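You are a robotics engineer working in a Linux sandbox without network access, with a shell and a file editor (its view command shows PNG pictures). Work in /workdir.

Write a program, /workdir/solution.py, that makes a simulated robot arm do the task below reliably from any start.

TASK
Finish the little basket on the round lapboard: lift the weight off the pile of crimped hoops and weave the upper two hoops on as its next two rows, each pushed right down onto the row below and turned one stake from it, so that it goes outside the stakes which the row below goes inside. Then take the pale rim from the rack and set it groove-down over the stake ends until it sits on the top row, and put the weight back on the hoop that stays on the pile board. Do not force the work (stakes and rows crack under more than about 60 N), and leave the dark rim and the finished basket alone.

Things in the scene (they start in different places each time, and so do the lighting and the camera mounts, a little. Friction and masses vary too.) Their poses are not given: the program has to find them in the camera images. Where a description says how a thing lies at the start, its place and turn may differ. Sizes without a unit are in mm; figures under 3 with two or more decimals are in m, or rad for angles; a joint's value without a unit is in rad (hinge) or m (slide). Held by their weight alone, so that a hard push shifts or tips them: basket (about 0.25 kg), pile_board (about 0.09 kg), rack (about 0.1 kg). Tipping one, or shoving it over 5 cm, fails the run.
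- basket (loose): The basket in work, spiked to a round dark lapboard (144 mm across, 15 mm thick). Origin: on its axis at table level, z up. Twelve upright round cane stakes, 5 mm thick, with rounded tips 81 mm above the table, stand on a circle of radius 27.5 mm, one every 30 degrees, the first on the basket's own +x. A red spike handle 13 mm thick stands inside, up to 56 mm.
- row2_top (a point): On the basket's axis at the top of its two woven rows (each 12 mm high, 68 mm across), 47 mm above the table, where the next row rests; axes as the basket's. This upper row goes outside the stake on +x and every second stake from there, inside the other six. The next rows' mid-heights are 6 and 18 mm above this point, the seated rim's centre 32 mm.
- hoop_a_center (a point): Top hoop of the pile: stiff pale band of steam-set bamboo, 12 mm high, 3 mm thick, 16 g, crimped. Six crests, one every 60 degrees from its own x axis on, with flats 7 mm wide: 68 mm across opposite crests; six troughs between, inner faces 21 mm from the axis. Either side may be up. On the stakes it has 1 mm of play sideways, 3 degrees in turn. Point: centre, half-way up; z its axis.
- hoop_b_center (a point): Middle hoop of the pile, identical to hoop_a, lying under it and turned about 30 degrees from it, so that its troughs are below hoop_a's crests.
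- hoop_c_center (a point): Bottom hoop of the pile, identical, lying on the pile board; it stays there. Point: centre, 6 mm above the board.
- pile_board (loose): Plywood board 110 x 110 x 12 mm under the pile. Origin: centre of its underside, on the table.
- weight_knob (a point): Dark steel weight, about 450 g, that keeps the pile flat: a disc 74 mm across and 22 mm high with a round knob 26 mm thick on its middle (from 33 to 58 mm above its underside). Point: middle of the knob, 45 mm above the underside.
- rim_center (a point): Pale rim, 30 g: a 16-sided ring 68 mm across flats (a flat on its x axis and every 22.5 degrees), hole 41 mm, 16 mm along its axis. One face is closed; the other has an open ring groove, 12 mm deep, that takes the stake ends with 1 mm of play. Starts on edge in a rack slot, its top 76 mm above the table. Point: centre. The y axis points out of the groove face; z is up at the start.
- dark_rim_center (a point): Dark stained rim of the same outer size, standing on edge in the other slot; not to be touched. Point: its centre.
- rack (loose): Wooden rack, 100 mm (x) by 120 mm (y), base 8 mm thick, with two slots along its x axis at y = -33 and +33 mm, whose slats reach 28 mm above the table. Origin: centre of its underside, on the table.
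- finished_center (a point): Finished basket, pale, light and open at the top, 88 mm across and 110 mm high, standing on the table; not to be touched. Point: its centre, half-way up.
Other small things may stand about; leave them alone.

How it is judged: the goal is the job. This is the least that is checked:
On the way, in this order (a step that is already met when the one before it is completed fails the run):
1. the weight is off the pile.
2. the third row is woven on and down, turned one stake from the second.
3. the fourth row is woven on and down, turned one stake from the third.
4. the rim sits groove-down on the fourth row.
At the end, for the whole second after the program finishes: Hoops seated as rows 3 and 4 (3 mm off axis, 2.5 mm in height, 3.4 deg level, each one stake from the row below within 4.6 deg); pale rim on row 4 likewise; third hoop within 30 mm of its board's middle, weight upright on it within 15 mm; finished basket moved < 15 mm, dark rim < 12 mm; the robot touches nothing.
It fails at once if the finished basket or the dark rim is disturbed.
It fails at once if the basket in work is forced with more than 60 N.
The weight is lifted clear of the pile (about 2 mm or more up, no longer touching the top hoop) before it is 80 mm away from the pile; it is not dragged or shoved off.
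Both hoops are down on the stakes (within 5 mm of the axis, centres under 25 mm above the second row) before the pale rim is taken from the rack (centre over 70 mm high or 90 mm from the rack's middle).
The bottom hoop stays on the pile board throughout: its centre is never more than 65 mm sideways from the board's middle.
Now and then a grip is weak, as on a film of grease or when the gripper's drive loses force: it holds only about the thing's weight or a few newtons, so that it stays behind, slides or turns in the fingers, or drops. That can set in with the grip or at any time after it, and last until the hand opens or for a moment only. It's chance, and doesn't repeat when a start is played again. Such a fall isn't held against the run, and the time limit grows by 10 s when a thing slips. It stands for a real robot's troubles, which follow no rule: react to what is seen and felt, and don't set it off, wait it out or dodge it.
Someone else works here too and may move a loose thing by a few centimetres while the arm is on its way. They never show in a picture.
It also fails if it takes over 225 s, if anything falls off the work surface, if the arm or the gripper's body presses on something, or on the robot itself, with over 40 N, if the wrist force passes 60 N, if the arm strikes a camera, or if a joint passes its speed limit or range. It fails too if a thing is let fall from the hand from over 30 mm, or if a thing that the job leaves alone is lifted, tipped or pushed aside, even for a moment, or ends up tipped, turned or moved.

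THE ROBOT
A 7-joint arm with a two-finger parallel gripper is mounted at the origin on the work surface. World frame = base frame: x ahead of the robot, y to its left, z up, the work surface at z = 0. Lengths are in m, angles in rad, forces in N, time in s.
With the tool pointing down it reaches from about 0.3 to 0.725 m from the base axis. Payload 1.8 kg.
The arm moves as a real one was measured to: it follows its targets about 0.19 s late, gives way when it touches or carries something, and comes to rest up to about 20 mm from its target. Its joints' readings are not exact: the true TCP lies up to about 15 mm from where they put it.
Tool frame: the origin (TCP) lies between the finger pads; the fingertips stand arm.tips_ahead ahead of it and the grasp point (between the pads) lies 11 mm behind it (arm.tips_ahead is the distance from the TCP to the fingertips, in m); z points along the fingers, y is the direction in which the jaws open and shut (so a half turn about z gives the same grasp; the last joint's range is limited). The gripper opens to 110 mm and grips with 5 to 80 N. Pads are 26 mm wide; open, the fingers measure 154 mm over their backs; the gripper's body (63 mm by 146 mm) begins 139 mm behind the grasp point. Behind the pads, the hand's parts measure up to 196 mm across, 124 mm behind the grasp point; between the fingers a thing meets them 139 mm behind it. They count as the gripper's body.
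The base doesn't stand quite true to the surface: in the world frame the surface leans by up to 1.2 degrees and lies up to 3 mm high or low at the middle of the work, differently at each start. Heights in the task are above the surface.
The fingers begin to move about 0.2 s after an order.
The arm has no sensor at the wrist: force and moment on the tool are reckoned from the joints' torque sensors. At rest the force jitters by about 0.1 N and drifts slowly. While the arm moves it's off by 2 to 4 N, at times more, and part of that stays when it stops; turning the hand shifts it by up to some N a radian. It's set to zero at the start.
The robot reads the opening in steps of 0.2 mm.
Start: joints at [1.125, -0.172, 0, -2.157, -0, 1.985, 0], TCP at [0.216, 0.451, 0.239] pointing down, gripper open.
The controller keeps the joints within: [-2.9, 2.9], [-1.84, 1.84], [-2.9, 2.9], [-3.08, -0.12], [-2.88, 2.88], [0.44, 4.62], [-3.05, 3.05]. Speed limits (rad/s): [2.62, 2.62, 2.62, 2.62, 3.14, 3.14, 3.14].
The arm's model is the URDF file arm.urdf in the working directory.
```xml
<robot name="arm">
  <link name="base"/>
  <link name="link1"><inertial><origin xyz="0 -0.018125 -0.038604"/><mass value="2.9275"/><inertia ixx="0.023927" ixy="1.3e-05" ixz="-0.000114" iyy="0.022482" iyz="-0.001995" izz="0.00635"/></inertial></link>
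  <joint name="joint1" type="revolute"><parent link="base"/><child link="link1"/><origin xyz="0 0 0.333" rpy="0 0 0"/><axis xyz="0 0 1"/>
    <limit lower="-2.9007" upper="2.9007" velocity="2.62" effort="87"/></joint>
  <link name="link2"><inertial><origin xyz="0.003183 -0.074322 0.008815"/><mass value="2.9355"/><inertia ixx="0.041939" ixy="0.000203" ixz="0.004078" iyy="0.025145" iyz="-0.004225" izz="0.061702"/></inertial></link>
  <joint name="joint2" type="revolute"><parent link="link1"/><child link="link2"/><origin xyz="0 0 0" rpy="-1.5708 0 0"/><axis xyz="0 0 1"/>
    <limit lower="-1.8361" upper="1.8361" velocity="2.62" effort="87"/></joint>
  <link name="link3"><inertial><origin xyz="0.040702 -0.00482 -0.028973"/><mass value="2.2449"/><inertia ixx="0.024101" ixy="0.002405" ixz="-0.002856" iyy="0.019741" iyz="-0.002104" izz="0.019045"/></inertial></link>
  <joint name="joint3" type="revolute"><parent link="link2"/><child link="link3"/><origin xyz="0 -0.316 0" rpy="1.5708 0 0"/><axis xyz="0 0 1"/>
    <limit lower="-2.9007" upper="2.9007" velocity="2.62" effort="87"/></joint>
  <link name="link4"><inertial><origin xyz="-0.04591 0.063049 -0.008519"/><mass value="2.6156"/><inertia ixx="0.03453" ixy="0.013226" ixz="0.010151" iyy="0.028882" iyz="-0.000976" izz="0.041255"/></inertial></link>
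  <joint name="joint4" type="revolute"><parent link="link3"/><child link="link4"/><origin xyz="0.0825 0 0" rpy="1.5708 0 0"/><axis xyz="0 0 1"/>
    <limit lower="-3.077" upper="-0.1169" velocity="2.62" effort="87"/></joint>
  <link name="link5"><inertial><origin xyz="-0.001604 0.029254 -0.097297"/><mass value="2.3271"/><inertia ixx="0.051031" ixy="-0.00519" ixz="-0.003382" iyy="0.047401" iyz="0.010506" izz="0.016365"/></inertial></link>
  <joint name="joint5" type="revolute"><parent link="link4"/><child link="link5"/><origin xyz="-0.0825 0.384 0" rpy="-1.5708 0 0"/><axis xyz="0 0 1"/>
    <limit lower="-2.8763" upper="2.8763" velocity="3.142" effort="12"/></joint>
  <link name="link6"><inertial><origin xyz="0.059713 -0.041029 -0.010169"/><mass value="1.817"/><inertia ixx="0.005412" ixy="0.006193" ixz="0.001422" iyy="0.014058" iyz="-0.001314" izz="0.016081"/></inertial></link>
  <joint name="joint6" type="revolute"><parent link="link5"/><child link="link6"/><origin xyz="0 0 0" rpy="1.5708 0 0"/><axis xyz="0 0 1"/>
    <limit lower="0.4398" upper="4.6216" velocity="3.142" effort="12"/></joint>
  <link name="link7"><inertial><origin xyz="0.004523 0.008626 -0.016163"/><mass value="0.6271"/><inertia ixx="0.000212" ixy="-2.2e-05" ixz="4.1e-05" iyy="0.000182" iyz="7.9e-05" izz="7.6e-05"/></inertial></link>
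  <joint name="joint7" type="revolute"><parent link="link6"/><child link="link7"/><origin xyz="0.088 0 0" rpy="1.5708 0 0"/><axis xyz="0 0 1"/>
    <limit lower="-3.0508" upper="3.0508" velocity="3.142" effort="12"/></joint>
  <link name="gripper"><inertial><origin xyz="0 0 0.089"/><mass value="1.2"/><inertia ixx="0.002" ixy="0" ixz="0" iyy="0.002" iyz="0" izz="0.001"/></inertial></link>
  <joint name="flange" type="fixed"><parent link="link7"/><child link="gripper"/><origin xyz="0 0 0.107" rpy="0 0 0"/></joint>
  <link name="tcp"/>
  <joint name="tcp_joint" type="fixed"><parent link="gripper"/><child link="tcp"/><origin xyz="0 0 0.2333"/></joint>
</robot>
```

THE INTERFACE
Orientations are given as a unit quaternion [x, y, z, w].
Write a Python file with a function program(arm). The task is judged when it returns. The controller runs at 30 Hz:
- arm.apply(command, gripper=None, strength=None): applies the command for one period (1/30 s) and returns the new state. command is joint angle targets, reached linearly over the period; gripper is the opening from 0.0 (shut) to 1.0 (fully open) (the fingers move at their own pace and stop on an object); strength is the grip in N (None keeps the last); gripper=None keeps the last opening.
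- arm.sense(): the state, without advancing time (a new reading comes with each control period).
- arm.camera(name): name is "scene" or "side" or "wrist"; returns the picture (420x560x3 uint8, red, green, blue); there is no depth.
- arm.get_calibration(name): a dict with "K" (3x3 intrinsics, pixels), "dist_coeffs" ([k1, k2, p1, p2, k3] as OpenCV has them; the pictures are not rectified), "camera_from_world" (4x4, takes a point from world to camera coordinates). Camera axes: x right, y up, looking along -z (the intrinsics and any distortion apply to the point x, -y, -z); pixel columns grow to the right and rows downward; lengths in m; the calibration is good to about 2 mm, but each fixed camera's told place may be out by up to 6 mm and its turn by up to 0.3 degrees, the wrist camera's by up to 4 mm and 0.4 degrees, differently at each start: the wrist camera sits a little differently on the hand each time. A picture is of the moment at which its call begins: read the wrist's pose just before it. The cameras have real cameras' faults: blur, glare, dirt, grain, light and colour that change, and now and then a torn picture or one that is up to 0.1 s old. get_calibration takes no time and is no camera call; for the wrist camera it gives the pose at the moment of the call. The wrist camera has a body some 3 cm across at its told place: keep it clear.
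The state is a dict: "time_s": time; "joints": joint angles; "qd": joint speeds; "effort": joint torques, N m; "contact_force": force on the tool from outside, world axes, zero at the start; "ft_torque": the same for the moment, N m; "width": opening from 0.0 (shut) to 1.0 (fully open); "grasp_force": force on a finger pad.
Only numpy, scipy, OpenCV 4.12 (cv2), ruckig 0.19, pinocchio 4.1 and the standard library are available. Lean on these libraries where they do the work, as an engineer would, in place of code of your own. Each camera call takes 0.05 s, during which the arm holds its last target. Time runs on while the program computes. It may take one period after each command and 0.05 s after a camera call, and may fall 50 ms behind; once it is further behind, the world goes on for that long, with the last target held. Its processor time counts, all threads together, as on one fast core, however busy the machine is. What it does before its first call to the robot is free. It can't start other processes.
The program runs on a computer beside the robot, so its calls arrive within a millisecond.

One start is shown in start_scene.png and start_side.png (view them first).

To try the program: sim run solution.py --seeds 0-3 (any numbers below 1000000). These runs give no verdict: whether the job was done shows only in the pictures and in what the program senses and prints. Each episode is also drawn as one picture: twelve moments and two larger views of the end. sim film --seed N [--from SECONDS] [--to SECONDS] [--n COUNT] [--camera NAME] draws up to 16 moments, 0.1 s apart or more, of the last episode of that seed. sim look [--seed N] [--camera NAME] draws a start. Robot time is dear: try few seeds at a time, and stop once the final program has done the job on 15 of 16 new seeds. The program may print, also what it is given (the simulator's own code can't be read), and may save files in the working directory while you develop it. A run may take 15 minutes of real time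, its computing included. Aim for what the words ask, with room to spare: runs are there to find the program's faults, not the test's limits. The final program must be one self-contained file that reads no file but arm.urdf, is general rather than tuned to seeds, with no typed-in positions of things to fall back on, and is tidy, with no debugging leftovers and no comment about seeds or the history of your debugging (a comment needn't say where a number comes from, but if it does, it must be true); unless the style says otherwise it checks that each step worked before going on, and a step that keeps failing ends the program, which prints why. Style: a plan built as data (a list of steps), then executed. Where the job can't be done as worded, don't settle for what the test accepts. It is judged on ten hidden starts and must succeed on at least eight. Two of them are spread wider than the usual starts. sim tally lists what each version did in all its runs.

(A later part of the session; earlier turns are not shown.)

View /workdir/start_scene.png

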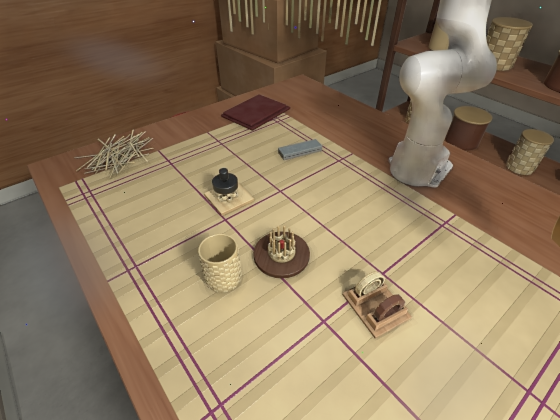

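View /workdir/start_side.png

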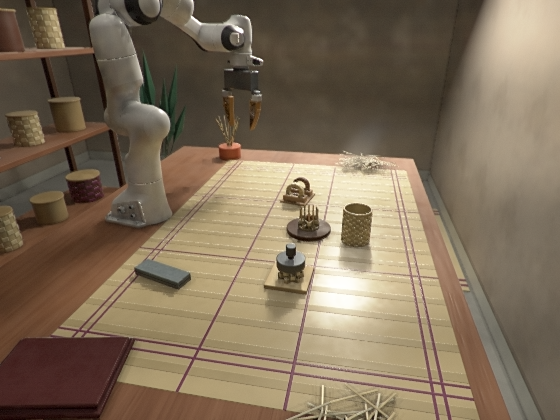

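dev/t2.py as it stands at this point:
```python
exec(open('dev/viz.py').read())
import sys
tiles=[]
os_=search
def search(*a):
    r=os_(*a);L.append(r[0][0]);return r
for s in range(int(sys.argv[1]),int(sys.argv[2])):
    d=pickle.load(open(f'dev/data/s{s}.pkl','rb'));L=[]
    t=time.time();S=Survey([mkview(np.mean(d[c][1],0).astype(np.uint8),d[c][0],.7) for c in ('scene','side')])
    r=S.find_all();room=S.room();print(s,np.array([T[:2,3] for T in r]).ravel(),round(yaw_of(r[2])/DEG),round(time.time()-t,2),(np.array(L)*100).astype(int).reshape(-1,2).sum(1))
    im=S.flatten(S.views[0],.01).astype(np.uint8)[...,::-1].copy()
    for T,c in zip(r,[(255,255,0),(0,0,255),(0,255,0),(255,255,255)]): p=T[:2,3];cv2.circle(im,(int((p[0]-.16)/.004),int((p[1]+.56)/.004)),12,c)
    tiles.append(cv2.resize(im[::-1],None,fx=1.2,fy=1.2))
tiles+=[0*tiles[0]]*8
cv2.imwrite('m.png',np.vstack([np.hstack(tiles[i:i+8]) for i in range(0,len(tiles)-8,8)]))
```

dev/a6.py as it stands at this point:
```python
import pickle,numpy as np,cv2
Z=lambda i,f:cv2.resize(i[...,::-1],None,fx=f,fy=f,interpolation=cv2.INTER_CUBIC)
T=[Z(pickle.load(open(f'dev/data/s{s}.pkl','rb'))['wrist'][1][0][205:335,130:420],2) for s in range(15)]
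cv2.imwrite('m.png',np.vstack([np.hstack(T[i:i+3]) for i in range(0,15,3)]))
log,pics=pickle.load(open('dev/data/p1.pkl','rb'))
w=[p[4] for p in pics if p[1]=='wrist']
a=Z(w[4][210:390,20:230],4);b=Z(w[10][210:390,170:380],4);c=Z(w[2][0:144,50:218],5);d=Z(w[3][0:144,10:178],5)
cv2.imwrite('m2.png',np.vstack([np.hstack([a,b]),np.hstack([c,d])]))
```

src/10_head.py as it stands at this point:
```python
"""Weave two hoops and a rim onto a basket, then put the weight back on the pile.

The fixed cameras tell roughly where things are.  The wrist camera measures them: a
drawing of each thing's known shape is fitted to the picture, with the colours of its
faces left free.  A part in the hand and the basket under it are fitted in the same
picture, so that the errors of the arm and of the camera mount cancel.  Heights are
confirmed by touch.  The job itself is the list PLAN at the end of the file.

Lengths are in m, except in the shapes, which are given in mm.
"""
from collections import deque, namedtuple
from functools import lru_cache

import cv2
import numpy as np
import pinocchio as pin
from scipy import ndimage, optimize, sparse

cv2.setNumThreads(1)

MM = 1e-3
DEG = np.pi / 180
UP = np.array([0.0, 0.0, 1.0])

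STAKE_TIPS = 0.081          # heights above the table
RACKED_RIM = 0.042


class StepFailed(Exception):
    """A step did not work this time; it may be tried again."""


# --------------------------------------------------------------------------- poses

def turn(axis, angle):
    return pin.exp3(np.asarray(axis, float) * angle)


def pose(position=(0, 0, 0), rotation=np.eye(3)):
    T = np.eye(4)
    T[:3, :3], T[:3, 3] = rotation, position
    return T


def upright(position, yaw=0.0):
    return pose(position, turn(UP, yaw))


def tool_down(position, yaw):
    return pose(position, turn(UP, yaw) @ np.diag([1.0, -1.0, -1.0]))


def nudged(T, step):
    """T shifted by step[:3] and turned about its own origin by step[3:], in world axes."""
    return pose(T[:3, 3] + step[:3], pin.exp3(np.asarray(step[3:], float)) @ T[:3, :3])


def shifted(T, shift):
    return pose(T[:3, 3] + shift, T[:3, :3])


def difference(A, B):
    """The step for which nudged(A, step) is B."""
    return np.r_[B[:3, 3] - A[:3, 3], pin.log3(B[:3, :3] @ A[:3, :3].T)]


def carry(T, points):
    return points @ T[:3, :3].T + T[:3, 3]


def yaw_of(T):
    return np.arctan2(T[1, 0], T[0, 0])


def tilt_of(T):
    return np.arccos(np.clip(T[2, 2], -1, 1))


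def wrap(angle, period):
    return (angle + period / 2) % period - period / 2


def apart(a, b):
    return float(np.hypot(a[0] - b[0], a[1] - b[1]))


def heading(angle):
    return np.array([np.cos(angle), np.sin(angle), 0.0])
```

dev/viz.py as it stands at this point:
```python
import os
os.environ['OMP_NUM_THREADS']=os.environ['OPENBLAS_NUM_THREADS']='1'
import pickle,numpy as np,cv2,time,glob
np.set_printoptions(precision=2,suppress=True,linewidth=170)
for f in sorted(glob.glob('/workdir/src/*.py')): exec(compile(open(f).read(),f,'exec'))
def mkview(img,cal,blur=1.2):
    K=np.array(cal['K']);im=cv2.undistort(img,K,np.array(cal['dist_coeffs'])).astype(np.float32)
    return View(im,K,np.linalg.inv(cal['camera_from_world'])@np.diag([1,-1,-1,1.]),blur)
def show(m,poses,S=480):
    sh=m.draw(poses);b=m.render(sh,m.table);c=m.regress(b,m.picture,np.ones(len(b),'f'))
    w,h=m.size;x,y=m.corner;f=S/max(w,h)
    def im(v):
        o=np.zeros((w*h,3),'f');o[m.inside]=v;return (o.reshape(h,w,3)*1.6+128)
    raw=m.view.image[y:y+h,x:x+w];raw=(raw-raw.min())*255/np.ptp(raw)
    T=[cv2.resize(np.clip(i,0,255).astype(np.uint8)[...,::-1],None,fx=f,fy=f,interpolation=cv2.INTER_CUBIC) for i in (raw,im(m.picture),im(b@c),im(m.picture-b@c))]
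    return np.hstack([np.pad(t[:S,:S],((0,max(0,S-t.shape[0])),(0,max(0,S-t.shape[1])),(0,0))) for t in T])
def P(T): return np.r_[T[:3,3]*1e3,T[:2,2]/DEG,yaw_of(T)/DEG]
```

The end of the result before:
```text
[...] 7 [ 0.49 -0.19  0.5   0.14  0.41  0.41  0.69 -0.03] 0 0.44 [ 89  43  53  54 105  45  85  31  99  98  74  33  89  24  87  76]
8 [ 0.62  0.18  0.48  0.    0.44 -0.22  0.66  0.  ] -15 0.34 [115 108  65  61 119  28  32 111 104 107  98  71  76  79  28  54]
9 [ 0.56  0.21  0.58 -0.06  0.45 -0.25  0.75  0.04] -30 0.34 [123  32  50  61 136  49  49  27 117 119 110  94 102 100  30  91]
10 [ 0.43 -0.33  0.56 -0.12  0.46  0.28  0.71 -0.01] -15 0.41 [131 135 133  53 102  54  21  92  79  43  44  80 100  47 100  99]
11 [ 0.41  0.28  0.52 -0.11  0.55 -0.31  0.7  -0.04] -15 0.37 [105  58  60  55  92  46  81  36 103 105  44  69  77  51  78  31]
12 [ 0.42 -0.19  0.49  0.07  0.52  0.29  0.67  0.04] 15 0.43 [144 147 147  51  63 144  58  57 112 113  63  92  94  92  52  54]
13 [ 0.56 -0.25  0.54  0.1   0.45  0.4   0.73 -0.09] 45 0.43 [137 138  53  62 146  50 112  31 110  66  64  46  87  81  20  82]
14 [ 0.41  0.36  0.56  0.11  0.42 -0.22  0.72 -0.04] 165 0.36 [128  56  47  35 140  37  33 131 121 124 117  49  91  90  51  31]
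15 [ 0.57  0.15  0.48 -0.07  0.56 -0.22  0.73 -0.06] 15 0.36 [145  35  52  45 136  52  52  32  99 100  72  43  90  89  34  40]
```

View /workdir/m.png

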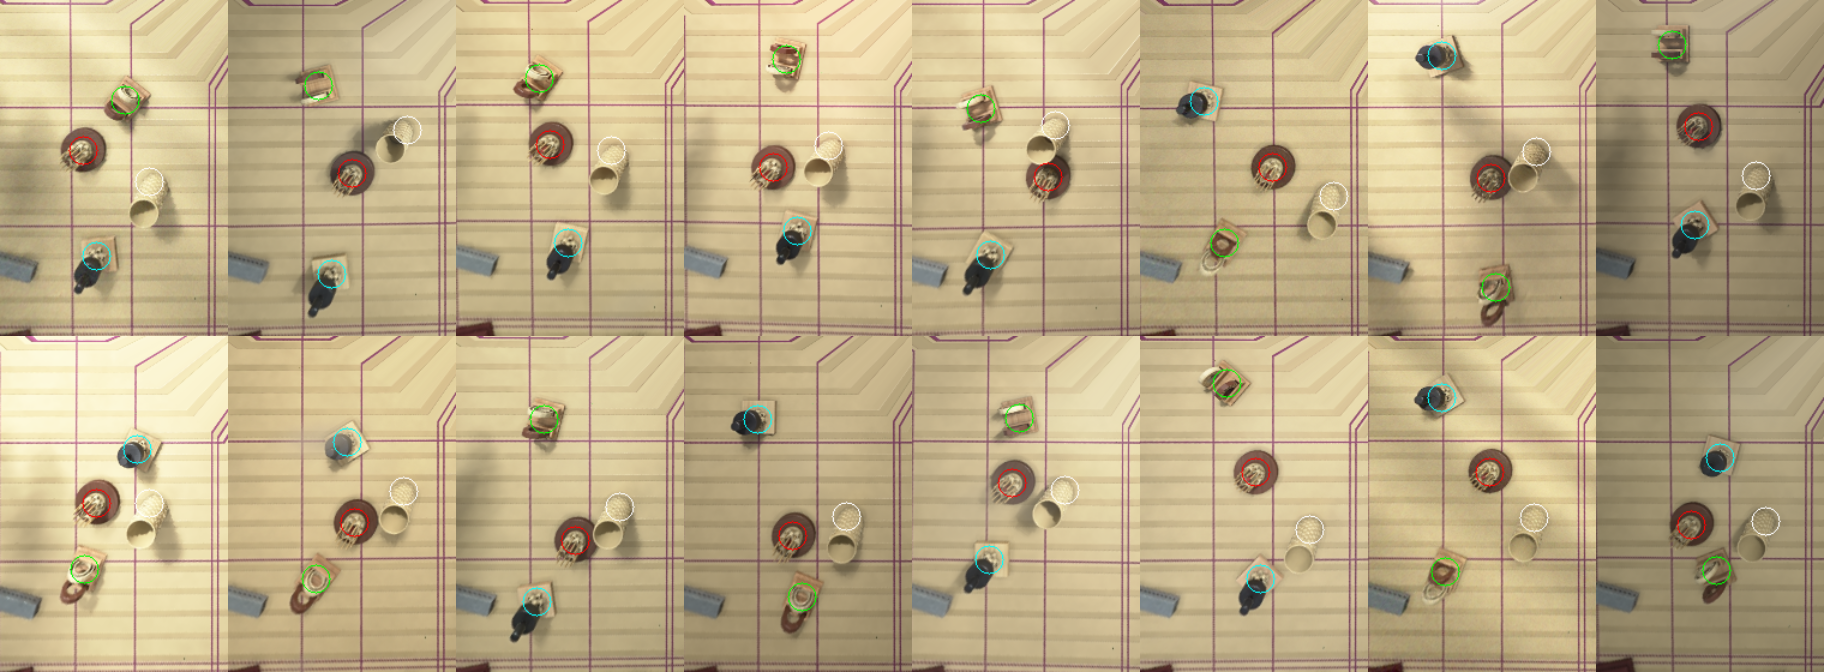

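```bash
cd /workdir; cat > src/50_robot.py <<'E'

# --------------------------------------------------------------------------- the arm

class Kinematics:
    REST = np.array([0.0, 0.2, 0.0, -2.1, 0.0, 2.3, 0.0])

    def __init__(self):
        self.model = pin.buildModelFromUrdf("arm.urdf")
        self.data = self.model.createData()
        self.frame = self.model.getFrameId("tcp")
        self.low = self.model.lowerPositionLimit + 0.1
        self.high = self.model.upperPositionLimit - 0.1

    def tool(self, q):
        pin.framesForwardKinematics(self.model, self.data, q)
        return self.data.oMf[self.frame].homogeneous

    def jacobian(self, q):
        return pin.computeFrameJacobian(self.model, self.data, q, self.frame, pin.LOCAL_WORLD_ALIGNED)

    def inertia(self, q):
        upper = np.triu(pin.crba(self.model, self.data, q))
        return upper + np.triu(upper, 1).T

    def solve(self, goal, q, relax=0.0):
        """Joints near q that put the tool at the goal, or None.  `relax` is the share by
        which the elbow's spare freedom is moved back towards the middle."""
        spare = relax * (self.REST - q) * [0, 0, 1, 0, 0, 0, 0]
        for _ in range(25):
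            error, J = difference(self.tool(q), goal), self.jacobian(q)
            if np.abs(error).max() < 1e-5 and not spare.any():
                return q if np.all((q > self.low) & (q < self.high)) else None
            step = spare + J.T @ np.linalg.solve(J @ J.T + 1e-6 * np.eye(6), error - J @ spare)
            q, spare = q + step * min(1.0, 0.3 / (np.abs(step).max() + 1e-12)), 0 * spare
        return None


class Servo:
    """Cancels the joints' friction and the errors of gravity compensation.

    The arm behaves as springs and dampers, in the joints and at the tool, behind a delay.
    The torque that these put out but that does not move the arm is watched while a joint
    turns, and is added to later targets.
    """

    JOINT_SPRING = np.diag([40.0, 30, 50, 25, 35, 25, 10])
    JOINT_DAMPER = np.diag([4.0, 6, 5, 5, 3, 2, 1])
    TOOL_SPRING = np.diag([400.0, 400, 400, 15, 15, 15])
    TOOL_DAMPER = np.diag([37.0, 37, 37, 2, 2, 2])
    FRICTION = np.array([1.25, 0.9, 0.8, 0.85, 0.7, 0.72, 0.5])

    def __init__(self, kinematics, q):
        self.kinematics = kinematics
        self.bias, self.friction = np.zeros(7), self.FRICTION.copy()
        self.load = 0.0
        self.restart(q, q, q)

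    def restart(self, wanted, sent, q):
        self.wanted, self.sent, self.measured = (deque([x] * 8, 8) for x in (wanted, sent, q))

    def command(self, wanted, q, learn=True, drive=True):
        self.wanted.append(wanted)
        self.measured.append(q)
        J = self.kinematics.jacobian(q)
        spring = self.JOINT_SPRING + J.T @ self.TOOL_SPRING @ J
        known = J[2] * self.load
        error = 0.3 * self.wanted[-7] + 0.7 * self.wanted[-8] - q
        if learn:
            speed = (q - self.measured[-3]) * RATE / 2
            acceleration = (q - 2 * self.measured[-2] + self.measured[-3]) * RATE ** 2
            spent = (spring @ (0.45 * self.sent[-4] + 0.55 * self.sent[-5] - self.measured[-2]) - known
                     - (self.JOINT_DAMPER + J.T @ self.TOOL_DAMPER @ J) @ speed
                     - self.kinematics.inertia(q) @ acceleration)
            moving, trust = np.abs(speed) > 0.001, 1 / (1 + (np.abs(speed).max() / 0.15) ** 2)
            surprise = trust * moving * (spent - self.bias - self.friction * np.sign(speed))
            self.bias += 0.125 * surprise + 0.008 * self.FRICTION * np.clip(error / 4e-4, -1, 1) * ~moving
            self.friction = np.clip(self.friction + 0.06 * surprise * np.sign(speed),
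                                    0.6 * self.FRICTION, 1.5 * self.FRICTION)
        direction = np.clip((self.wanted[-3] - self.wanted[-4]) * RATE / 0.0025 + error / 4e-4, -1, 1)
        target = wanted + np.linalg.solve(spring, self.bias + known + drive * self.friction * direction)
        self.sent.append(np.clip(target, self.kinematics.low - 0.07, self.kinematics.high + 0.07))
        return self.sent[-1]


class Dropped(StepFailed):
    """The thing is no longer between the fingers."""


def to_coordinates(T):
    """Position, the lean of the tool from straight down, and its turn about itself."""
    axis = np.cross(-UP, T[:3, 2])
    lean = axis / np.sinc(np.arccos(np.clip(-T[2, 2], -1, 1)) / np.pi)
    upright_axes = pin.exp3(-lean) @ T[:3, :3]
    radial = np.arctan2(T[1, 3], T[0, 3])
    return np.r_[T[:3, 3], lean[:2], radial + wrap(yaw_of(upright_axes) - radial, 2 * np.pi)]


def from_coordinates(c):
    return nudged(tool_down(c[:3], c[5]), [0, 0, 0, c[3], c[4], 0])


def progress(step, speed):
    """A jerk-limited run from 0 to 1 for a step in coordinates, one value per period."""
    length = max(np.linalg.norm(step[:3]), 0.2 * abs(step[5]), 0.35 * np.linalg.norm(step[3:5]), 1e-4)
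    wish, trajectory = ruckig.InputParameter(1), ruckig.Trajectory(1)
    wish.current_position, wish.target_position = [0.0], [length]
    wish.max_velocity, wish.max_acceleration, wish.max_jerk = [speed], [0.9], [4.0]
    ruckig.Ruckig(1).calculate(wish, trajectory)
    ticks = int(trajectory.duration * RATE) + 1
    return np.array([trajectory.at_time(min(k / RATE, trajectory.duration))[0][0]
                     for k in range(1, ticks + 1)]) / length


class Robot:
    OPENING = 0.110
    PAD = 0.013             # half the width of a finger

    def __init__(self, arm, kinematics):
        self.arm, self.kinematics = arm, kinematics
        self.state = arm.sense()
        self.wanted = np.array(self.state["joints"])
        self.servo = Servo(kinematics, self.wanted)
        self.opening, self.strength = self.OPENING, 20.0
        self.held_width = None
        self.mount = np.linalg.inv(self.tool) @ self.told_camera("wrist")

    @property
    def tool(self):
        return self.kinematics.tool(np.array(self.state["joints"]))

    @property
    def aim(self):
        return self.kinematics.tool(self.wanted)

    @property
    def width(self):
        return self.state["width"] * self.OPENING

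    @property
    def force(self):
        return np.array(self.state["contact_force"])

    def tick(self, wanted=None, **mode):
        self.wanted = self.wanted if wanted is None else wanted
        before = self.state
        command = self.servo.command(self.wanted, np.array(before["joints"]), **mode)
        self.state = self.arm.apply(command, self.opening / self.OPENING, self.strength)
        if self.state["time_s"] - before["time_s"] > 2.5 / RATE:
            self.servo.restart(self.wanted, command, np.array(self.state["joints"]))
        if self.held_width is not None and self.width < self.held_width - 7 * MM:
            self.held_width = None

    def wait(self, seconds, **mode):
        for _ in range(round(seconds * RATE)):
            self.tick(**mode)

    def plan_path(self, goals, speed=0.3, start=None):
        """Joints for straight runs through the goals, with rounded corners, or None."""
        q = self.wanted if start is None else start
        corners = [to_coordinates(T) for T in [self.kinematics.tool(q), *goals]]
        path = corners[0][None]
        overlap = 0
        for step in np.diff(corners, axis=0):
            run = progress(step, speed)
            overlap = min(overlap, len(run) // 2)
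            path = np.r_[path, np.tile(path[-1], (len(run) - overlap, 1))]
            path[-len(run):] += run[:, None] * step
            overlap = min(len(run) // 2, 9)
        joints = []
        for before, now in zip(path, path[1:]):
            q = self.kinematics.solve(from_coordinates(now), q, min(0.1, 6 * np.linalg.norm(now[:2] - before[:2])))
            if q is None:
                return None
            joints.append(q)
        fastest = np.abs(np.diff(joints, axis=0)).max(initial=0) * RATE
        if fastest > 1.7:
            return self.plan_path(goals, speed * 0.7, start) if speed > 0.08 else None
        return joints

    def move(self, *goals, speed=0.3, within=2 * MM):
        joints = self.plan_path(goals, speed)
        if joints is None:
            raise StepFailed(f"cannot reach {goals[-1][:3, 3].round(3)}")
        for q in joints:
            self.tick(q)
            if np.linalg.norm(self.force) > 25:
                self.relax()
                raise StepFailed("the hand met something on its way")
        self.wait(0.2)
        for _ in range(RATE):
            off = difference(self.tool, self.aim) * [1, 1, 1, 0.08, 0.08, 0.08]
            if np.linalg.norm(off) < within and np.abs(self.state["qd"]).max() < 0.02:
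                break
            self.tick()

    def push(self, shift, limit, speed=0.03):
        """Run in a straight line, giving way to contact.  True if it ended early because
        the force against the motion grew by `limit`."""
        start, length = self.aim, np.linalg.norm(shift)
        along, recent, base = shift / length, deque(maxlen=2), None
        run = progress(np.r_[shift, 0, 0, 0], speed)
        for k, share in enumerate(np.r_[run, np.ones(8)]):
            q = self.kinematics.solve(shifted(start, share * shift), self.wanted)
            if q is None:
                raise StepFailed("the arm is at the end of its reach")
            self.tick(q, learn=False)
            recent.append(-self.force @ along)
            base = np.mean(recent) if base is None or k < 8 else base
            if min(recent) - base > limit:
                return True
        return False

    def relax(self, lift=0.0):
        """Stop pushing: take the place where the arm is as the target."""
        q = np.array(self.state["joints"])
        lifted = self.kinematics.solve(shifted(self.tool, lift * UP), q)
        goal, start = q if lifted is None else lifted, self.wanted
        for share in np.linspace(0.2, 1, 5):
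            self.tick(start + share * (goal - start), learn=False, drive=False)

    def set_fingers(self, opening, strength=None):
        """Move the fingers and wait until they have stopped."""
        self.opening, self.strength = opening, strength or self.strength
        self.held_width, widths = None, deque(maxlen=4)
        for k in range(3 * RATE):
            self.tick(learn=False, drive=False)
            widths.append(self.width)
            if k > 9 and np.ptp(widths) < 0.3 * MM:
                break

    # ---- cameras

    def told_camera(self, name):
        told = np.array(self.arm.get_calibration(name)["camera_from_world"])
        return np.linalg.inv(told) @ np.diag([1.0, -1.0, -1.0, 1.0])

    def look(self, name="wrist"):
        """The median of three pictures, taken with the arm at rest."""
        self.wait(0.1, learn=False, drive=False)
        frames = [self.arm.camera(name) for _ in range(3)]
        self.state = self.arm.sense()
        self.servo.restart(self.wanted, self.servo.sent[-1], np.array(self.state["joints"]))
        calibration = self.arm.get_calibration(name)
        K = np.array(calibration["K"], float)
        a, b, c = frames
        image = np.maximum(np.minimum(a, b), np.minimum(np.maximum(a, b), c))
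        image = cv2.undistort(image, K, np.array(calibration["dist_coeffs"], float)).astype(np.float32)
        if name != "wrist":
            return View(image, K, self.told_camera(name), 0.7)
        view = View(image, K, self.tool @ self.mount, 1.4)
        self.hide_hand(view)
        return view

    def hide_hand(self, view):
        tip = self.arm.tips_ahead
        profile = [(0, tip), (0.002, tip), (0.014, -0.03), (0.026, -0.08), (0.05, -0.135), (0, -0.135)]
        for side in (-1, 1):
            view.hide(carry(self.tool, np.array([(x, side * (self.width / 2 + back), z) for back, z in profile
                                                 for x in (-self.PAD, self.PAD)])), 2)
        view.hide(carry(self.tool, np.array([(x, y, -0.148) for x in (0.034, 0) for y in (-0.12, 0.12)])), 2)

    def find_mount(self, view):
        """Correct the wrist camera's told place so that the fingers' edges fall where seen."""
        tip, told = self.arm.tips_ahead, self.mount
        edges = [([-0.01, y, tip], [0.008, y, tip], 12) for y in (-self.width / 2, self.width / 2)]
        edges += [([-self.PAD, y, tip - 0.004], [-self.PAD, y, -0.08], 24) for y in (-self.width / 2, self.width / 2)]
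        points = np.vstack([np.linspace(a, b, n) for a, b, n in edges])
        along = np.vstack([np.tile(np.subtract(b, a) * 0.01, (n, 1)) for a, b, n in edges])
        image, step = cv2.GaussianBlur(view.image, (0, 0), 0.8), np.zeros(6)

        def pixels(step, points=points):
            return View(image, view.K, nudged(told, step), 0).project(points)

        normals = (pixels(step, points + along) - pixels(step))[:, ::-1] * [1, -1]
        normals /= np.linalg.norm(normals, axis=1)[:, None]
        for reach in (9, 2.5):
            offsets = np.arange(-reach, reach, 0.1)
            lines = pixels(step)[:, None] + offsets[:, None] * normals[:, None]
            a, b = (cv2.remap(image, (lines + s * normals[:, None]).astype(np.float32), None, cv2.INTER_CUBIC)
                    for s in (-0.7, 0.7))
            seen = lines[np.arange(len(lines)), np.linalg.norm(a - b, axis=2).argmax(1)]
            step = optimize.least_squares(
                lambda s: np.r_[((pixels(s) - seen) * normals).sum(1) / 0.7, s / doubt(3, 3, 0.2, 0.2)],
                step, loss="soft_l1" if reach > 3 else "cauchy", x_scale=MM).x
        agree = np.abs(((pixels(step) - seen) * normals).sum(1)) < 0.6
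        if agree.mean() < 0.6 or np.abs(step[:3]).max() > 8 * MM:
            raise StepFailed("the fingers are not clear in the wrist camera")
        self.mount = nudged(told, step)
        return step, agree.mean()

E
sed -i 's/^import pinocchio as pin/import pinocchio as pin\nimport ruckig/; s/^MM = 1e-3/RATE = 30\nMM = 1e-3/' src/10_head.py
cat > dev/t3.py <<'E'
exec(open('dev/viz.py').read())
class A:
    tips_ahead=.008
    def sense(s):return d['s']
    def get_calibration(s,n):return d[n][0]
kin=Kinematics();R=[]
for s in range(16):
    d=pickle.load(open(f'dev/data/s{s}.pkl','rb'));r=Robot(A(),kin);v=mkview(d['wrist'][1][0],d['wrist'][0])
    try: st,ag=r.find_mount(v);print(s,st/doubt(1,1,1,1),round(ag,2));R.append(st/doubt(1,1,1,1))
    except StepFailed as e: print(s,e)
print(np.mean(R,0),np.std(R,0))
log,pics=pickle.load(open('dev/data/p1.pkl','rb'));T=[]
for p in pics:
    if p[1]!='wrist':continue
    d={'s':p[2],'wrist':(p[3],)};r=Robot(A(),kin);v=mkview(p[4],p[3])
    try: st,ag=r.find_mount(v);print(p[0],st/doubt(1,1,1,1),round(ag,2))
    except StepFailed as e: print(e)
    v.camera=r.tool@r.mount;r.hide_hand(v);T.append((v.image*(.6+.4*v.clear[...,None]))[200:,:,::-1])
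cv2.imwrite('m.png',cv2.resize(np.vstack([T[4],T[8]]),None,fx=2.5,fy=2.5))
E
python dev/t3.py
```

View /workdir/m.png

```text
0 [ 1.65 -2.05  2.1  -0.15 -0.05 -0.51] 0.9
1 [ 1.74  2.36  1.63 -0.15  0.02  0.2 ] 0.96
2 [ 2.06 -1.16  1.04  0.13 -0.06 -0.65] 0.99
3 [-0.71 -4.55 -2.77 -0.09 -0.02 -2.22] 0.71
4 [-1.2  -0.9  -3.61  0.05 -0.08 -0.62] 0.9
5 [-2.49 -0.87 -2.43  0.18 -0.07 -0.2 ] 0.88
6 [-0.65 -0.55  4.76 -0.   -0.08  0.34] 0.94
7 [-0.01 -1.92 -2.2   0.1  -0.01 -1.67] 0.86
8 [ 0.74 -3.89 -3.29  0.07 -0.07 -2.79] 0.83
9 [ 0.55 -5.5  -5.89  0.19 -0.07 -1.84] 0.78
10 [ 1.18  2.72 -0.45 -0.04  0.11 -0.06] 0.94
11 the fingers are not clear in the wrist camera
12 [-0.8  -3.43 -3.17 -0.03 -0.03 -1.64] 0.83
13 [ 0.34 -2.11 -1.11  0.46 -0.03 -0.5 ] 0.85
14 [ 2.12 -5.42 -6.73  0.02 -0.06 -1.97] 0.83
15 [-0.01  0.47 -2.76 -0.07  0.1  -1.26] 0.85
[ 0.3  -1.79 -1.66  0.05 -0.03 -1.03] [1.28 2.42 2.95 0.15 0.06 0.92]
rack [ 2.4  -1.55  3.54 -0.32 -0.03  0.06] 0.86
rack2 [ 0.65 -2.92  4.3  -0.62  0.06  0.03] 0.81
b_hi [ 1.13 -1.01  3.95 -0.38 -0.04  0.69] 0.96
b_lo [ 0.91  0.94  2.68 -0.14 -0.04  1.22] 0.94
b_lo90 [ 1.67 -0.49  2.41 -0.39  0.06  0.72] 0.93
b_lo-90 [ 1.35 -2.6   3.56 -0.55 -0.07  0.08] 0.96
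b_hi [ 1.08 -0.52  3.71 -0.32  0.01  0.82] 0.96
pile [ 1.18 -0.21  3.63 -0.27 -0.02  0.91] 0.89
g6 [ 1.28 -0.62  2.08 -0.48  0.01  1.07] 0.81
g24 [ 2.28 -1.63  6.43 -0.2   0.   -0.02] 0.88
the fingers are not clear in the wrist camera
[ WARN:0@0.763] global loadsave.cpp:1063 imwrite_ Unsupported depth image for selected encoder is fallbacked to CV_8U.
```

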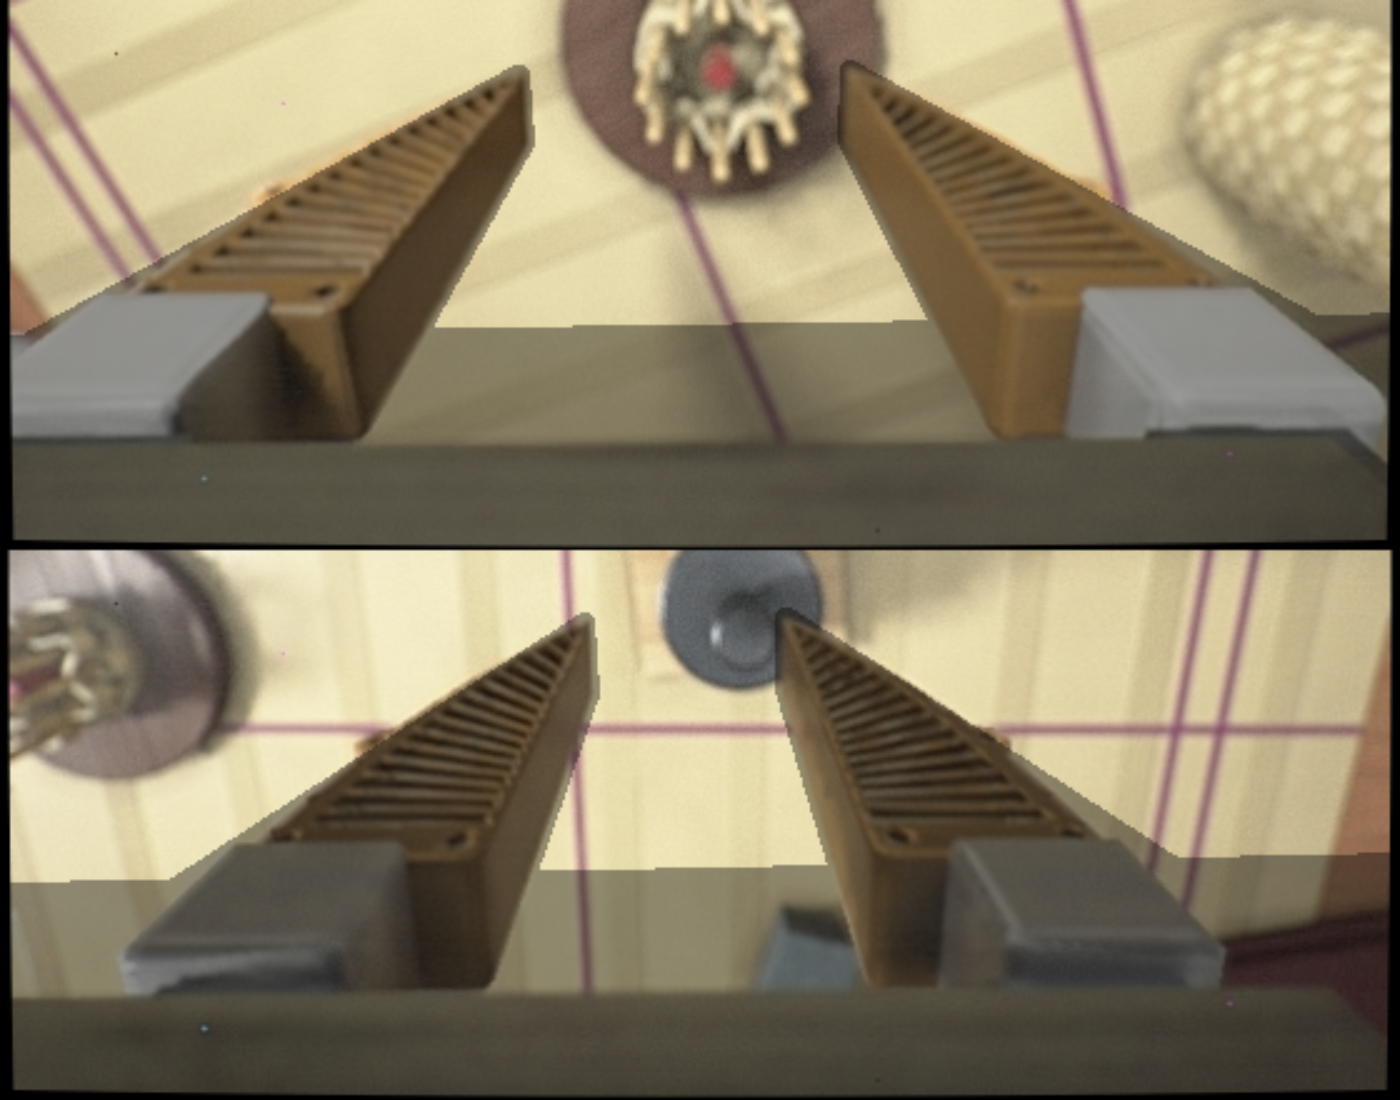

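```bash
cd /workdir; python - <<'E'
p='/workdir/src/50_robot.py';s=open(p).read()
s=s.replace('(x, y, -0.148) for x in (0.034, 0)','(x, y, -0.16) for x in (0.033, 0)')
s=s.replace('0.8), np.zeros(6)','0.8), np.zeros(3)').replace('nudged(told, step)','shifted(told, step)').replace('s / doubt(3, 3, 0.2, 0.2)','s / (3 * MM)').replace('np.abs(step[:3]).max()','np.abs(step).max()')
s=s.replace('sum(1)) < 0.6','sum(1)) < 0.9')
open(p,'w').write(s)
E
sed -i 's#st/doubt(1,1,1,1)#st*1e3#g' dev/t3.py; python dev/t3.py
cat > dev/rec.py <<'E'
"""Development wrapper: runs the sources and records states, views and fits."""
import glob,pickle,traceback,time
exec(compile(''.join(open(f).read() for f in sorted(glob.glob('/workdir/src/*.py'))),'all','exec'))
np.set_printoptions(precision=2,suppress=True,linewidth=170)
REC={'log':[],'views':[],'fits':[]}
def P(T): return np.r_[T[:3,3]*1e3,T[:2,2]/DEG,yaw_of(T)/DEG]
_look,_tick,_refine,_program=Robot.look,Robot.tick,Matcher.refine,globals().get('program')
def look(self,name='wrist'):
    v=_look(self,name);v.index=len(REC['views'])
    REC['views'].append(dict(name=name,t=self.state['time_s'],image=v.image.astype(np.uint8),K=v.K,camera=v.camera,clear=v.clear.copy(),tool=self.tool,width=self.width,blur=v.blur));return v
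def tick(self,*a,**k):
    _tick(self,*a,**k);REC['log'].append((self.wanted,self.servo.sent[-1],self.state,self.servo.bias.copy(),self.servo.friction.copy()))
def refine(self,poses,*a,**k):
    f=_refine(self,poses,*a,**k);REC['fits'].append(dict(view=self.view.index,bodies=[(b.shape.key,b.pose,b.doubt) for b in self.bodies],poses=f.poses,misfit=f.misfit,doubts=f.doubts,blur=self.extra_blur));return f
Robot.look,Robot.tick,Matcher.refine=look,tick,refine
def _wrap(n):
    fn=globals()[n]
    def g(*a,**k):
        s=fn(*a,**k);s.key=(n,a,k);return s
    globals()[n]=g
for n in [n for n in globals() if n.endswith('_shape')]:_wrap(n)
def recorded(fn):
    def program(arm):
        name='r%05d'%(int(abs(arm.get_calibration('scene')['camera_from_world'][0][3])*1e7)%100000)
        try: fn(arm)
        except Exception: print(traceback.format_exc())
        print('saved',name);pickle.dump(REC,open(f'/workdir/dev/data/{name}.pkl','wb'))
    return program
E
cat > dev/p2.py <<'E'
exec(open('/workdir/dev/rec.py').read())
def measure(view,shape,guess,d,reach,yaws=(0,),ground='mat'):
    c,T=search(view,shape,[nudged(guess,[0,0,0,0,0,y]) for y in yaws],reach,ground=ground)[0]
    b=Body(shape,T,d);f=Matcher(view,[b],6,1.5).refine([T],4);f=Matcher(view,[Body(shape,T,d)]).refine(f.poses)
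    print(' meas',view.index,round(c,2),P(T),P(f.poses[0]),round(f.misfit,2),f.doubts[0]/doubt(1,1,1,1));return f.poses[0]
def main(arm):
    r=Robot(arm,Kinematics());S=Survey([r.look(c) for c in('scene','side')]);W,B,R,F=S.find_all()
    def rep(t): print(t,round(r.state['time_s'],1),difference(r.aim,r.tool)/doubt(1,1,1,1),r.force,round(r.width*1e3,1),round(r.state['grasp_force'],1))
    r.move(tool_down([*B[:2,3],.17],0),tool_down([*B[:2,3],.125],0));rep('basket')
    print(r.find_mount(r.look()));Y=np.arange(0,60,6)*DEG
    B=measure(r.look(),basket_shape(2),B,doubt(5,10,1.5,5),.04,Y)
    r.move(tool_down([*W[:2,3],.16],0));rep('weight')
    W=measure(r.look(),weight_shape(),W,doubt(5,10,0,0),.04)
    r.move(tool_down(W[:3,3]+[0,0,.035],0));W=measure(r.look(),weight_shape(),W,doubt(5,10,0,0),.02)
    r.opening=.06;r.move(tool_down(W[:3,3]+[0,0,.03],0),within=.5*MM);rep('over');print(r.push(-.035*UP,6,.05));rep('down')
    r.set_fingers(0,45);rep('shut');r.look()
    r.servo.load=4.4;r.move(shifted(r.aim,.03*UP));rep('lift');r.look()
    park=W[:3,3]+[-.14,.07*-np.sign(W[1,3]),0]
    r.move(tool_down(park+[0,0,.025],0),tool_down(park+[0,0,-.035],0));rep('park');print(r.push(-.04*UP,6));rep('down');r.servo.load=0;r.relax();r.set_fingers(.11);rep('open')
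    r.move(shifted(r.aim,.06*UP),tool_down(W[:3,3]+[0,0,.01],0),tool_down(W[:3,3]+[0,0,-.01],0))
    H=upright(W[:3,3]-[0,0,.051]);H=measure(r.look(),hoop_shape(3),H,doubt(5,5,0,5),.04,Y,'board')
    yaw=wrap(yaw_of(H),60*DEG);r.move(tool_down(H[:3,3]+[0,0,.02],yaw),within=.5*MM);rep('over')
    H=measure(r.look(),hoop_shape(3),H,doubt(5,5,0,5),.01,(0,),'board')
    r.push(-.022*UP,6,.05);H=measure(r.look(),hoop_shape(3),H,doubt(5,5,0,5),.01,(0,),'board')
    yaw=wrap(yaw_of(H),60*DEG);r.move(tool_down(H[:3,3]+[0,0,-.002],yaw),within=.4*MM);rep('at');r.set_fingers(0,25);rep('shut')
    H=measure(r.look(),hoop_shape(3),H,doubt(2,2,0,3),.005,(0,),'board');G=np.linalg.inv(r.tool)@H;print('grip',P(G))
    r.move(shifted(r.aim,.08*UP));r.look()
    mid=(H[:3,3]+B[:3,3])/2;r.move(tool_down([*mid[:2],.13],0));r.look()
    by=yaw_of(B)+30*DEG;by=yaw_of(H)+wrap(by-yaw_of(H),60*DEG);rel=by-yaw_of(B)
    def goal(B,G,gap): return B@upright((0,0,.006+gap),rel)@np.linalg.inv(G)
    r.move(shifted(goal(B,G,.02),[-.06,0,0]));r.look()
    for gap in (.02,.006,.004,.004):
        r.move(goal(B,G,gap),within=.3*MM);rep('hover');v=r.look()
        bs=[Body(basket_shape(2),B,doubt(3,3,.7,2)),Body(hoop_shape(),r.tool@G,doubt(1,1,1,1.5))]
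        f=Matcher(v,bs,6,1.5).refine([b.pose for b in bs],4);f=Matcher(v,bs).refine(f.poses)
        B=f.poses[0];G=np.linalg.inv(r.tool)@f.poses[1];print(v.index,P(B),P(G),'rel',P(np.linalg.inv(B)@f.poses[1]),round(f.misfit,2))
    print(r.push(-.06*UP,8,.02));rep('in');print('rel',P(np.linalg.inv(B)@r.tool@G));r.look();r.relax();r.wait(.3);rep('relax')
    if (np.linalg.inv(B)@r.tool@G)[2,3]<0:
        r.set_fingers(.1);r.move(shifted(r.aim,.06*UP));measure(r.look(),basket_shape(3),B,doubt(5,10,1.5,5),.02)
program=recorded(main)
E
sim run dev/p2.py --seeds 0
```

```text
0 [ 1.46 -0.55  2.07] 0.96
1 [1.85 2.39 1.67] 0.94
2 [ 1.87 -0.15  0.14] 0.86
3 [-1.02  0.47  3.09] 0.92
4 [-1.44  0.29 -1.66] 1.0
5 [-2.68 -0.98 -1.08] 0.92
6 [-0.82 -1.24  4.71] 1.0
7 [-0.35  1.36  2.04] 0.97
8 [0.15 1.93 0.6 ] 0.82
9 [ 0.14 -2.04  0.48] 0.79
10 [ 1.5   2.93 -0.34] 1.0
11 [ 3.68 -1.59 -0.46] 0.75
12 [-1.03  0.34  3.68] 0.96
13 [ 0.16 -2.43  2.42] 0.92
14 [ 1.86 -1.06  0.5 ] 0.92
15 [-0.11  3.3   0.32] 0.85
[0.33 0.18 1.14] [1.56 1.72 1.71]
rack [ 2.44 -0.65  3.67] 0.86
rack2 [ 0.97 -1.07  5.24] 0.74
b_hi [ 1.08 -1.24  5.96] 0.81
b_lo [ 0.9  -1.17  5.41] 0.83
b_lo90 [ 1.99 -0.77  4.29] 0.79
b_lo-90 [ 1.01 -1.14  2.99] 0.89
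b_hi [ 1.09 -1.29  6.15] 0.82
pile [ 1.22 -1.35  6.28] 0.81
g6 [ 1.3  -1.12  6.36] 0.76
g24 [ 2.2  -1.03  7.32] 0.9
the fingers are not clear in the wrist camera
seed 0: ran (48.12 s, 2.57 s of it while the program computed)
  peaks (forces smoothed over 0.04 s; joint_speed as a share of its limit): {'wrist_N': 11.08, 'joint_speed': 0.36}
  printed:
    basket 4.2 [ 1.28 -0.84  0.19  0.01 -0.06 -0.16] [ 1.05 -1.98 -1.18] 110.0 0.0
    (array([ 0.  , -0.  ,  0.01]), np.float64(0.8194444444444444))
     meas 3 0.58 [449.8   58.09  81.     0.     0.     6.  ] [450.6   58.58  83.67  -1.81   0.36   8.73] 0.36 [0.16 0.12 0.38 0.15 0.17 0.19]
    weight 7.1 [ 0.33  0.21 -1.46 -0.07  0.03  0.08] [ 0.6  -0.88 -1.13] 110.0 0.0
     meas 4 0.7 [ 487.87 -302.64   93.      0.      0.      0.  ] [ 487.51 -302.6    87.87    0.      0.      0.  ] 0.29 [0.22 0.08 0.54 0.   0.   0.  ]
     meas 5 0.71 [ 486.56 -301.65   87.87    0.      0.      0.  ] [ 487.08 -301.57   87.63    0.      0.      0.  ] 0.23 [0.16 0.07 0.35 0.   0.   0.  ]
    over 10.4 [-0.55  0.94 -0.44  0.08  0.09  0.03] [ 1.96 -3.63  0.6 ] 60.0 0.0
    False
    down 11.6 [-2.09 -1.04  1.59  0.02  0.16 -0.04] [-0.25 -2.35  1.71] 60.0 1.3
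    shut 12.0 [-1.66 -1.07  1.83  0.    0.13 -0.01] [ 1.32 -3.53 -1.44] 22.7 45.4
    lift 13.4 [ 0.69  1.31  1.29  0.13 -0.02  0.02] [ 2.67 -2.83 -5.98] 22.7 45.3
    park 16.0 [-0.68 -0.58  0.59 -0.1  -0.07  0.  ] [ 1.95 -1.69 -6.5 ] 22.7 45.3
    True
    down 16.9 [ 0.26 -0.39  7.89 -0.02 -0.19 -0.03] [ 1.6  -1.38 -0.22] 22.7 45.5
    open 17.8 [ 1.58 -0.74  0.25 -0.11 -0.3  -0.05] [ 2.28 -2.69 -1.68] 110.0 0.0
     meas 8 0.41 [ 489.97 -298.68   36.63    0.      0.      6.  ] [ 490.68 -299.52   41.54    0.      0.      6.17] 0.52 [0.36 0.16 1.05 0.   0.   0.28]
    over 22.1 [ 1.21 -1.13  0.26 -0.09 -0.08 -0.  ] [ 1.68 -0.46 -0.49] 110.0 0.0
     meas 9 0.41 [ 491.58 -299.42   41.54    0.      0.      6.17] [ 490.9  -299.86   41.91    0.      0.      6.27] 0.47 [0.28 0.13 0.74 0.   0.   0.23]
     meas 10 0.39 [ 491.63 -298.97   41.91    0.      0.      6.27] [ 491.46 -299.22   42.91    0.      0.      6.33] 0.46 [0.22 0.11 0.53 0.   0.   0.2 ]
    at 25.1 [ 0.85  1.26  0.48  0.07 -0.09  0.03] [ 1.84 -1.65 -1.38] 110.0 0.0
    shut 25.6 [ 0.85  1.26  0.48  0.07 -0.08  0.03] [ 1.69 -1.65 -1.33] 64.6 25.0
     meas 11 0.35 [ 491.91 -295.88   42.91    0.      0.      6.33] [ 491.22 -296.72   42.25    0.      0.      5.03] 0.45 [0.28 0.13 0.66 0.   0.   0.23]
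    grip [-0.95 -1.35 -0.85  0.09 -0.06  1.33]
    hover 34.0 [ 1.85  0.4   0.48  0.05 -0.09  0.03] [ 1.37 -3.58  0.67] 64.6 25.0
    15 [450.51  59.62  86.06  -2.13   1.17   8.95] [-0.59 -1.48 -1.55  0.34 -0.53  1.  ] rel [  2.26  -1.34  24.76   0.53  -0.59 -29.86] 0.43
    hover 36.2 [-0.74  0.49 -0.42 -0.01  0.08  0.04] [ 2.17 -3.71 -0.06] 64.6 25.0
    16 [449.31  60.38  84.86  -2.55   1.44   8.24] [-0.46 -1.47 -2.07  0.13 -0.68  0.9 ] rel [  0.64  -0.53  13.28   0.34  -0.1  -29.13] 0.42
    hover 38.3 [ 0.57 -0.92  0.19  0.01 -0.07 -0.04] [ 2.65 -4.81  0.08] 64.6 25.0
    17 [448.68  59.78  84.9   -2.47   0.81   7.87] [-0.5  -1.34 -2.1   0.05 -0.64  1.03] rel [  0.98  -0.35  10.1   -0.14   0.65 -29.8 ] 0.4
    hover 40.4 [ 0.29 -0.08  0.2  -0.01 -0.03 -0.01] [ 3.3  -4.14  0.23] 64.6 25.0
    18 [448.01  59.99  84.14  -2.59   0.98   7.85] [-0.52 -1.41 -2.14 -0.11 -0.71  0.98] rel [  0.94  -0.39  10.94  -0.03  -0.03 -29.94] 0.42
    True
    in 43.0 [ 1.01  1.53 14.64  0.03 -0.27 -0.01] [ 0.2  -4.43  8.83] 64.6 25.0
    rel [  0.79   1.71 -15.17  -0.28  -0.04 -29.94]
    relax 43.7 [ 0.19  0.01  0.36 -0.   -0.02  0.  ] [ 2.1  -4.37  2.  ] 64.6 25.0
     meas 20 0.63 [446.23  60.68  84.14  -2.59   0.98   7.85] [446.42  60.6   84.83  -2.81   1.24   8.77] 0.41 [0.17 0.15 0.43 0.19 0.19 0.23]
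    saved r72519
seed 0 drawn, picture: /workdir/pics/film_18_0.png
1 run
[ WARN:0@1.051] global loadsave.cpp:1063 imwrite_ Unsupported depth image for selected encoder is fallbacked to CV_8U.
```

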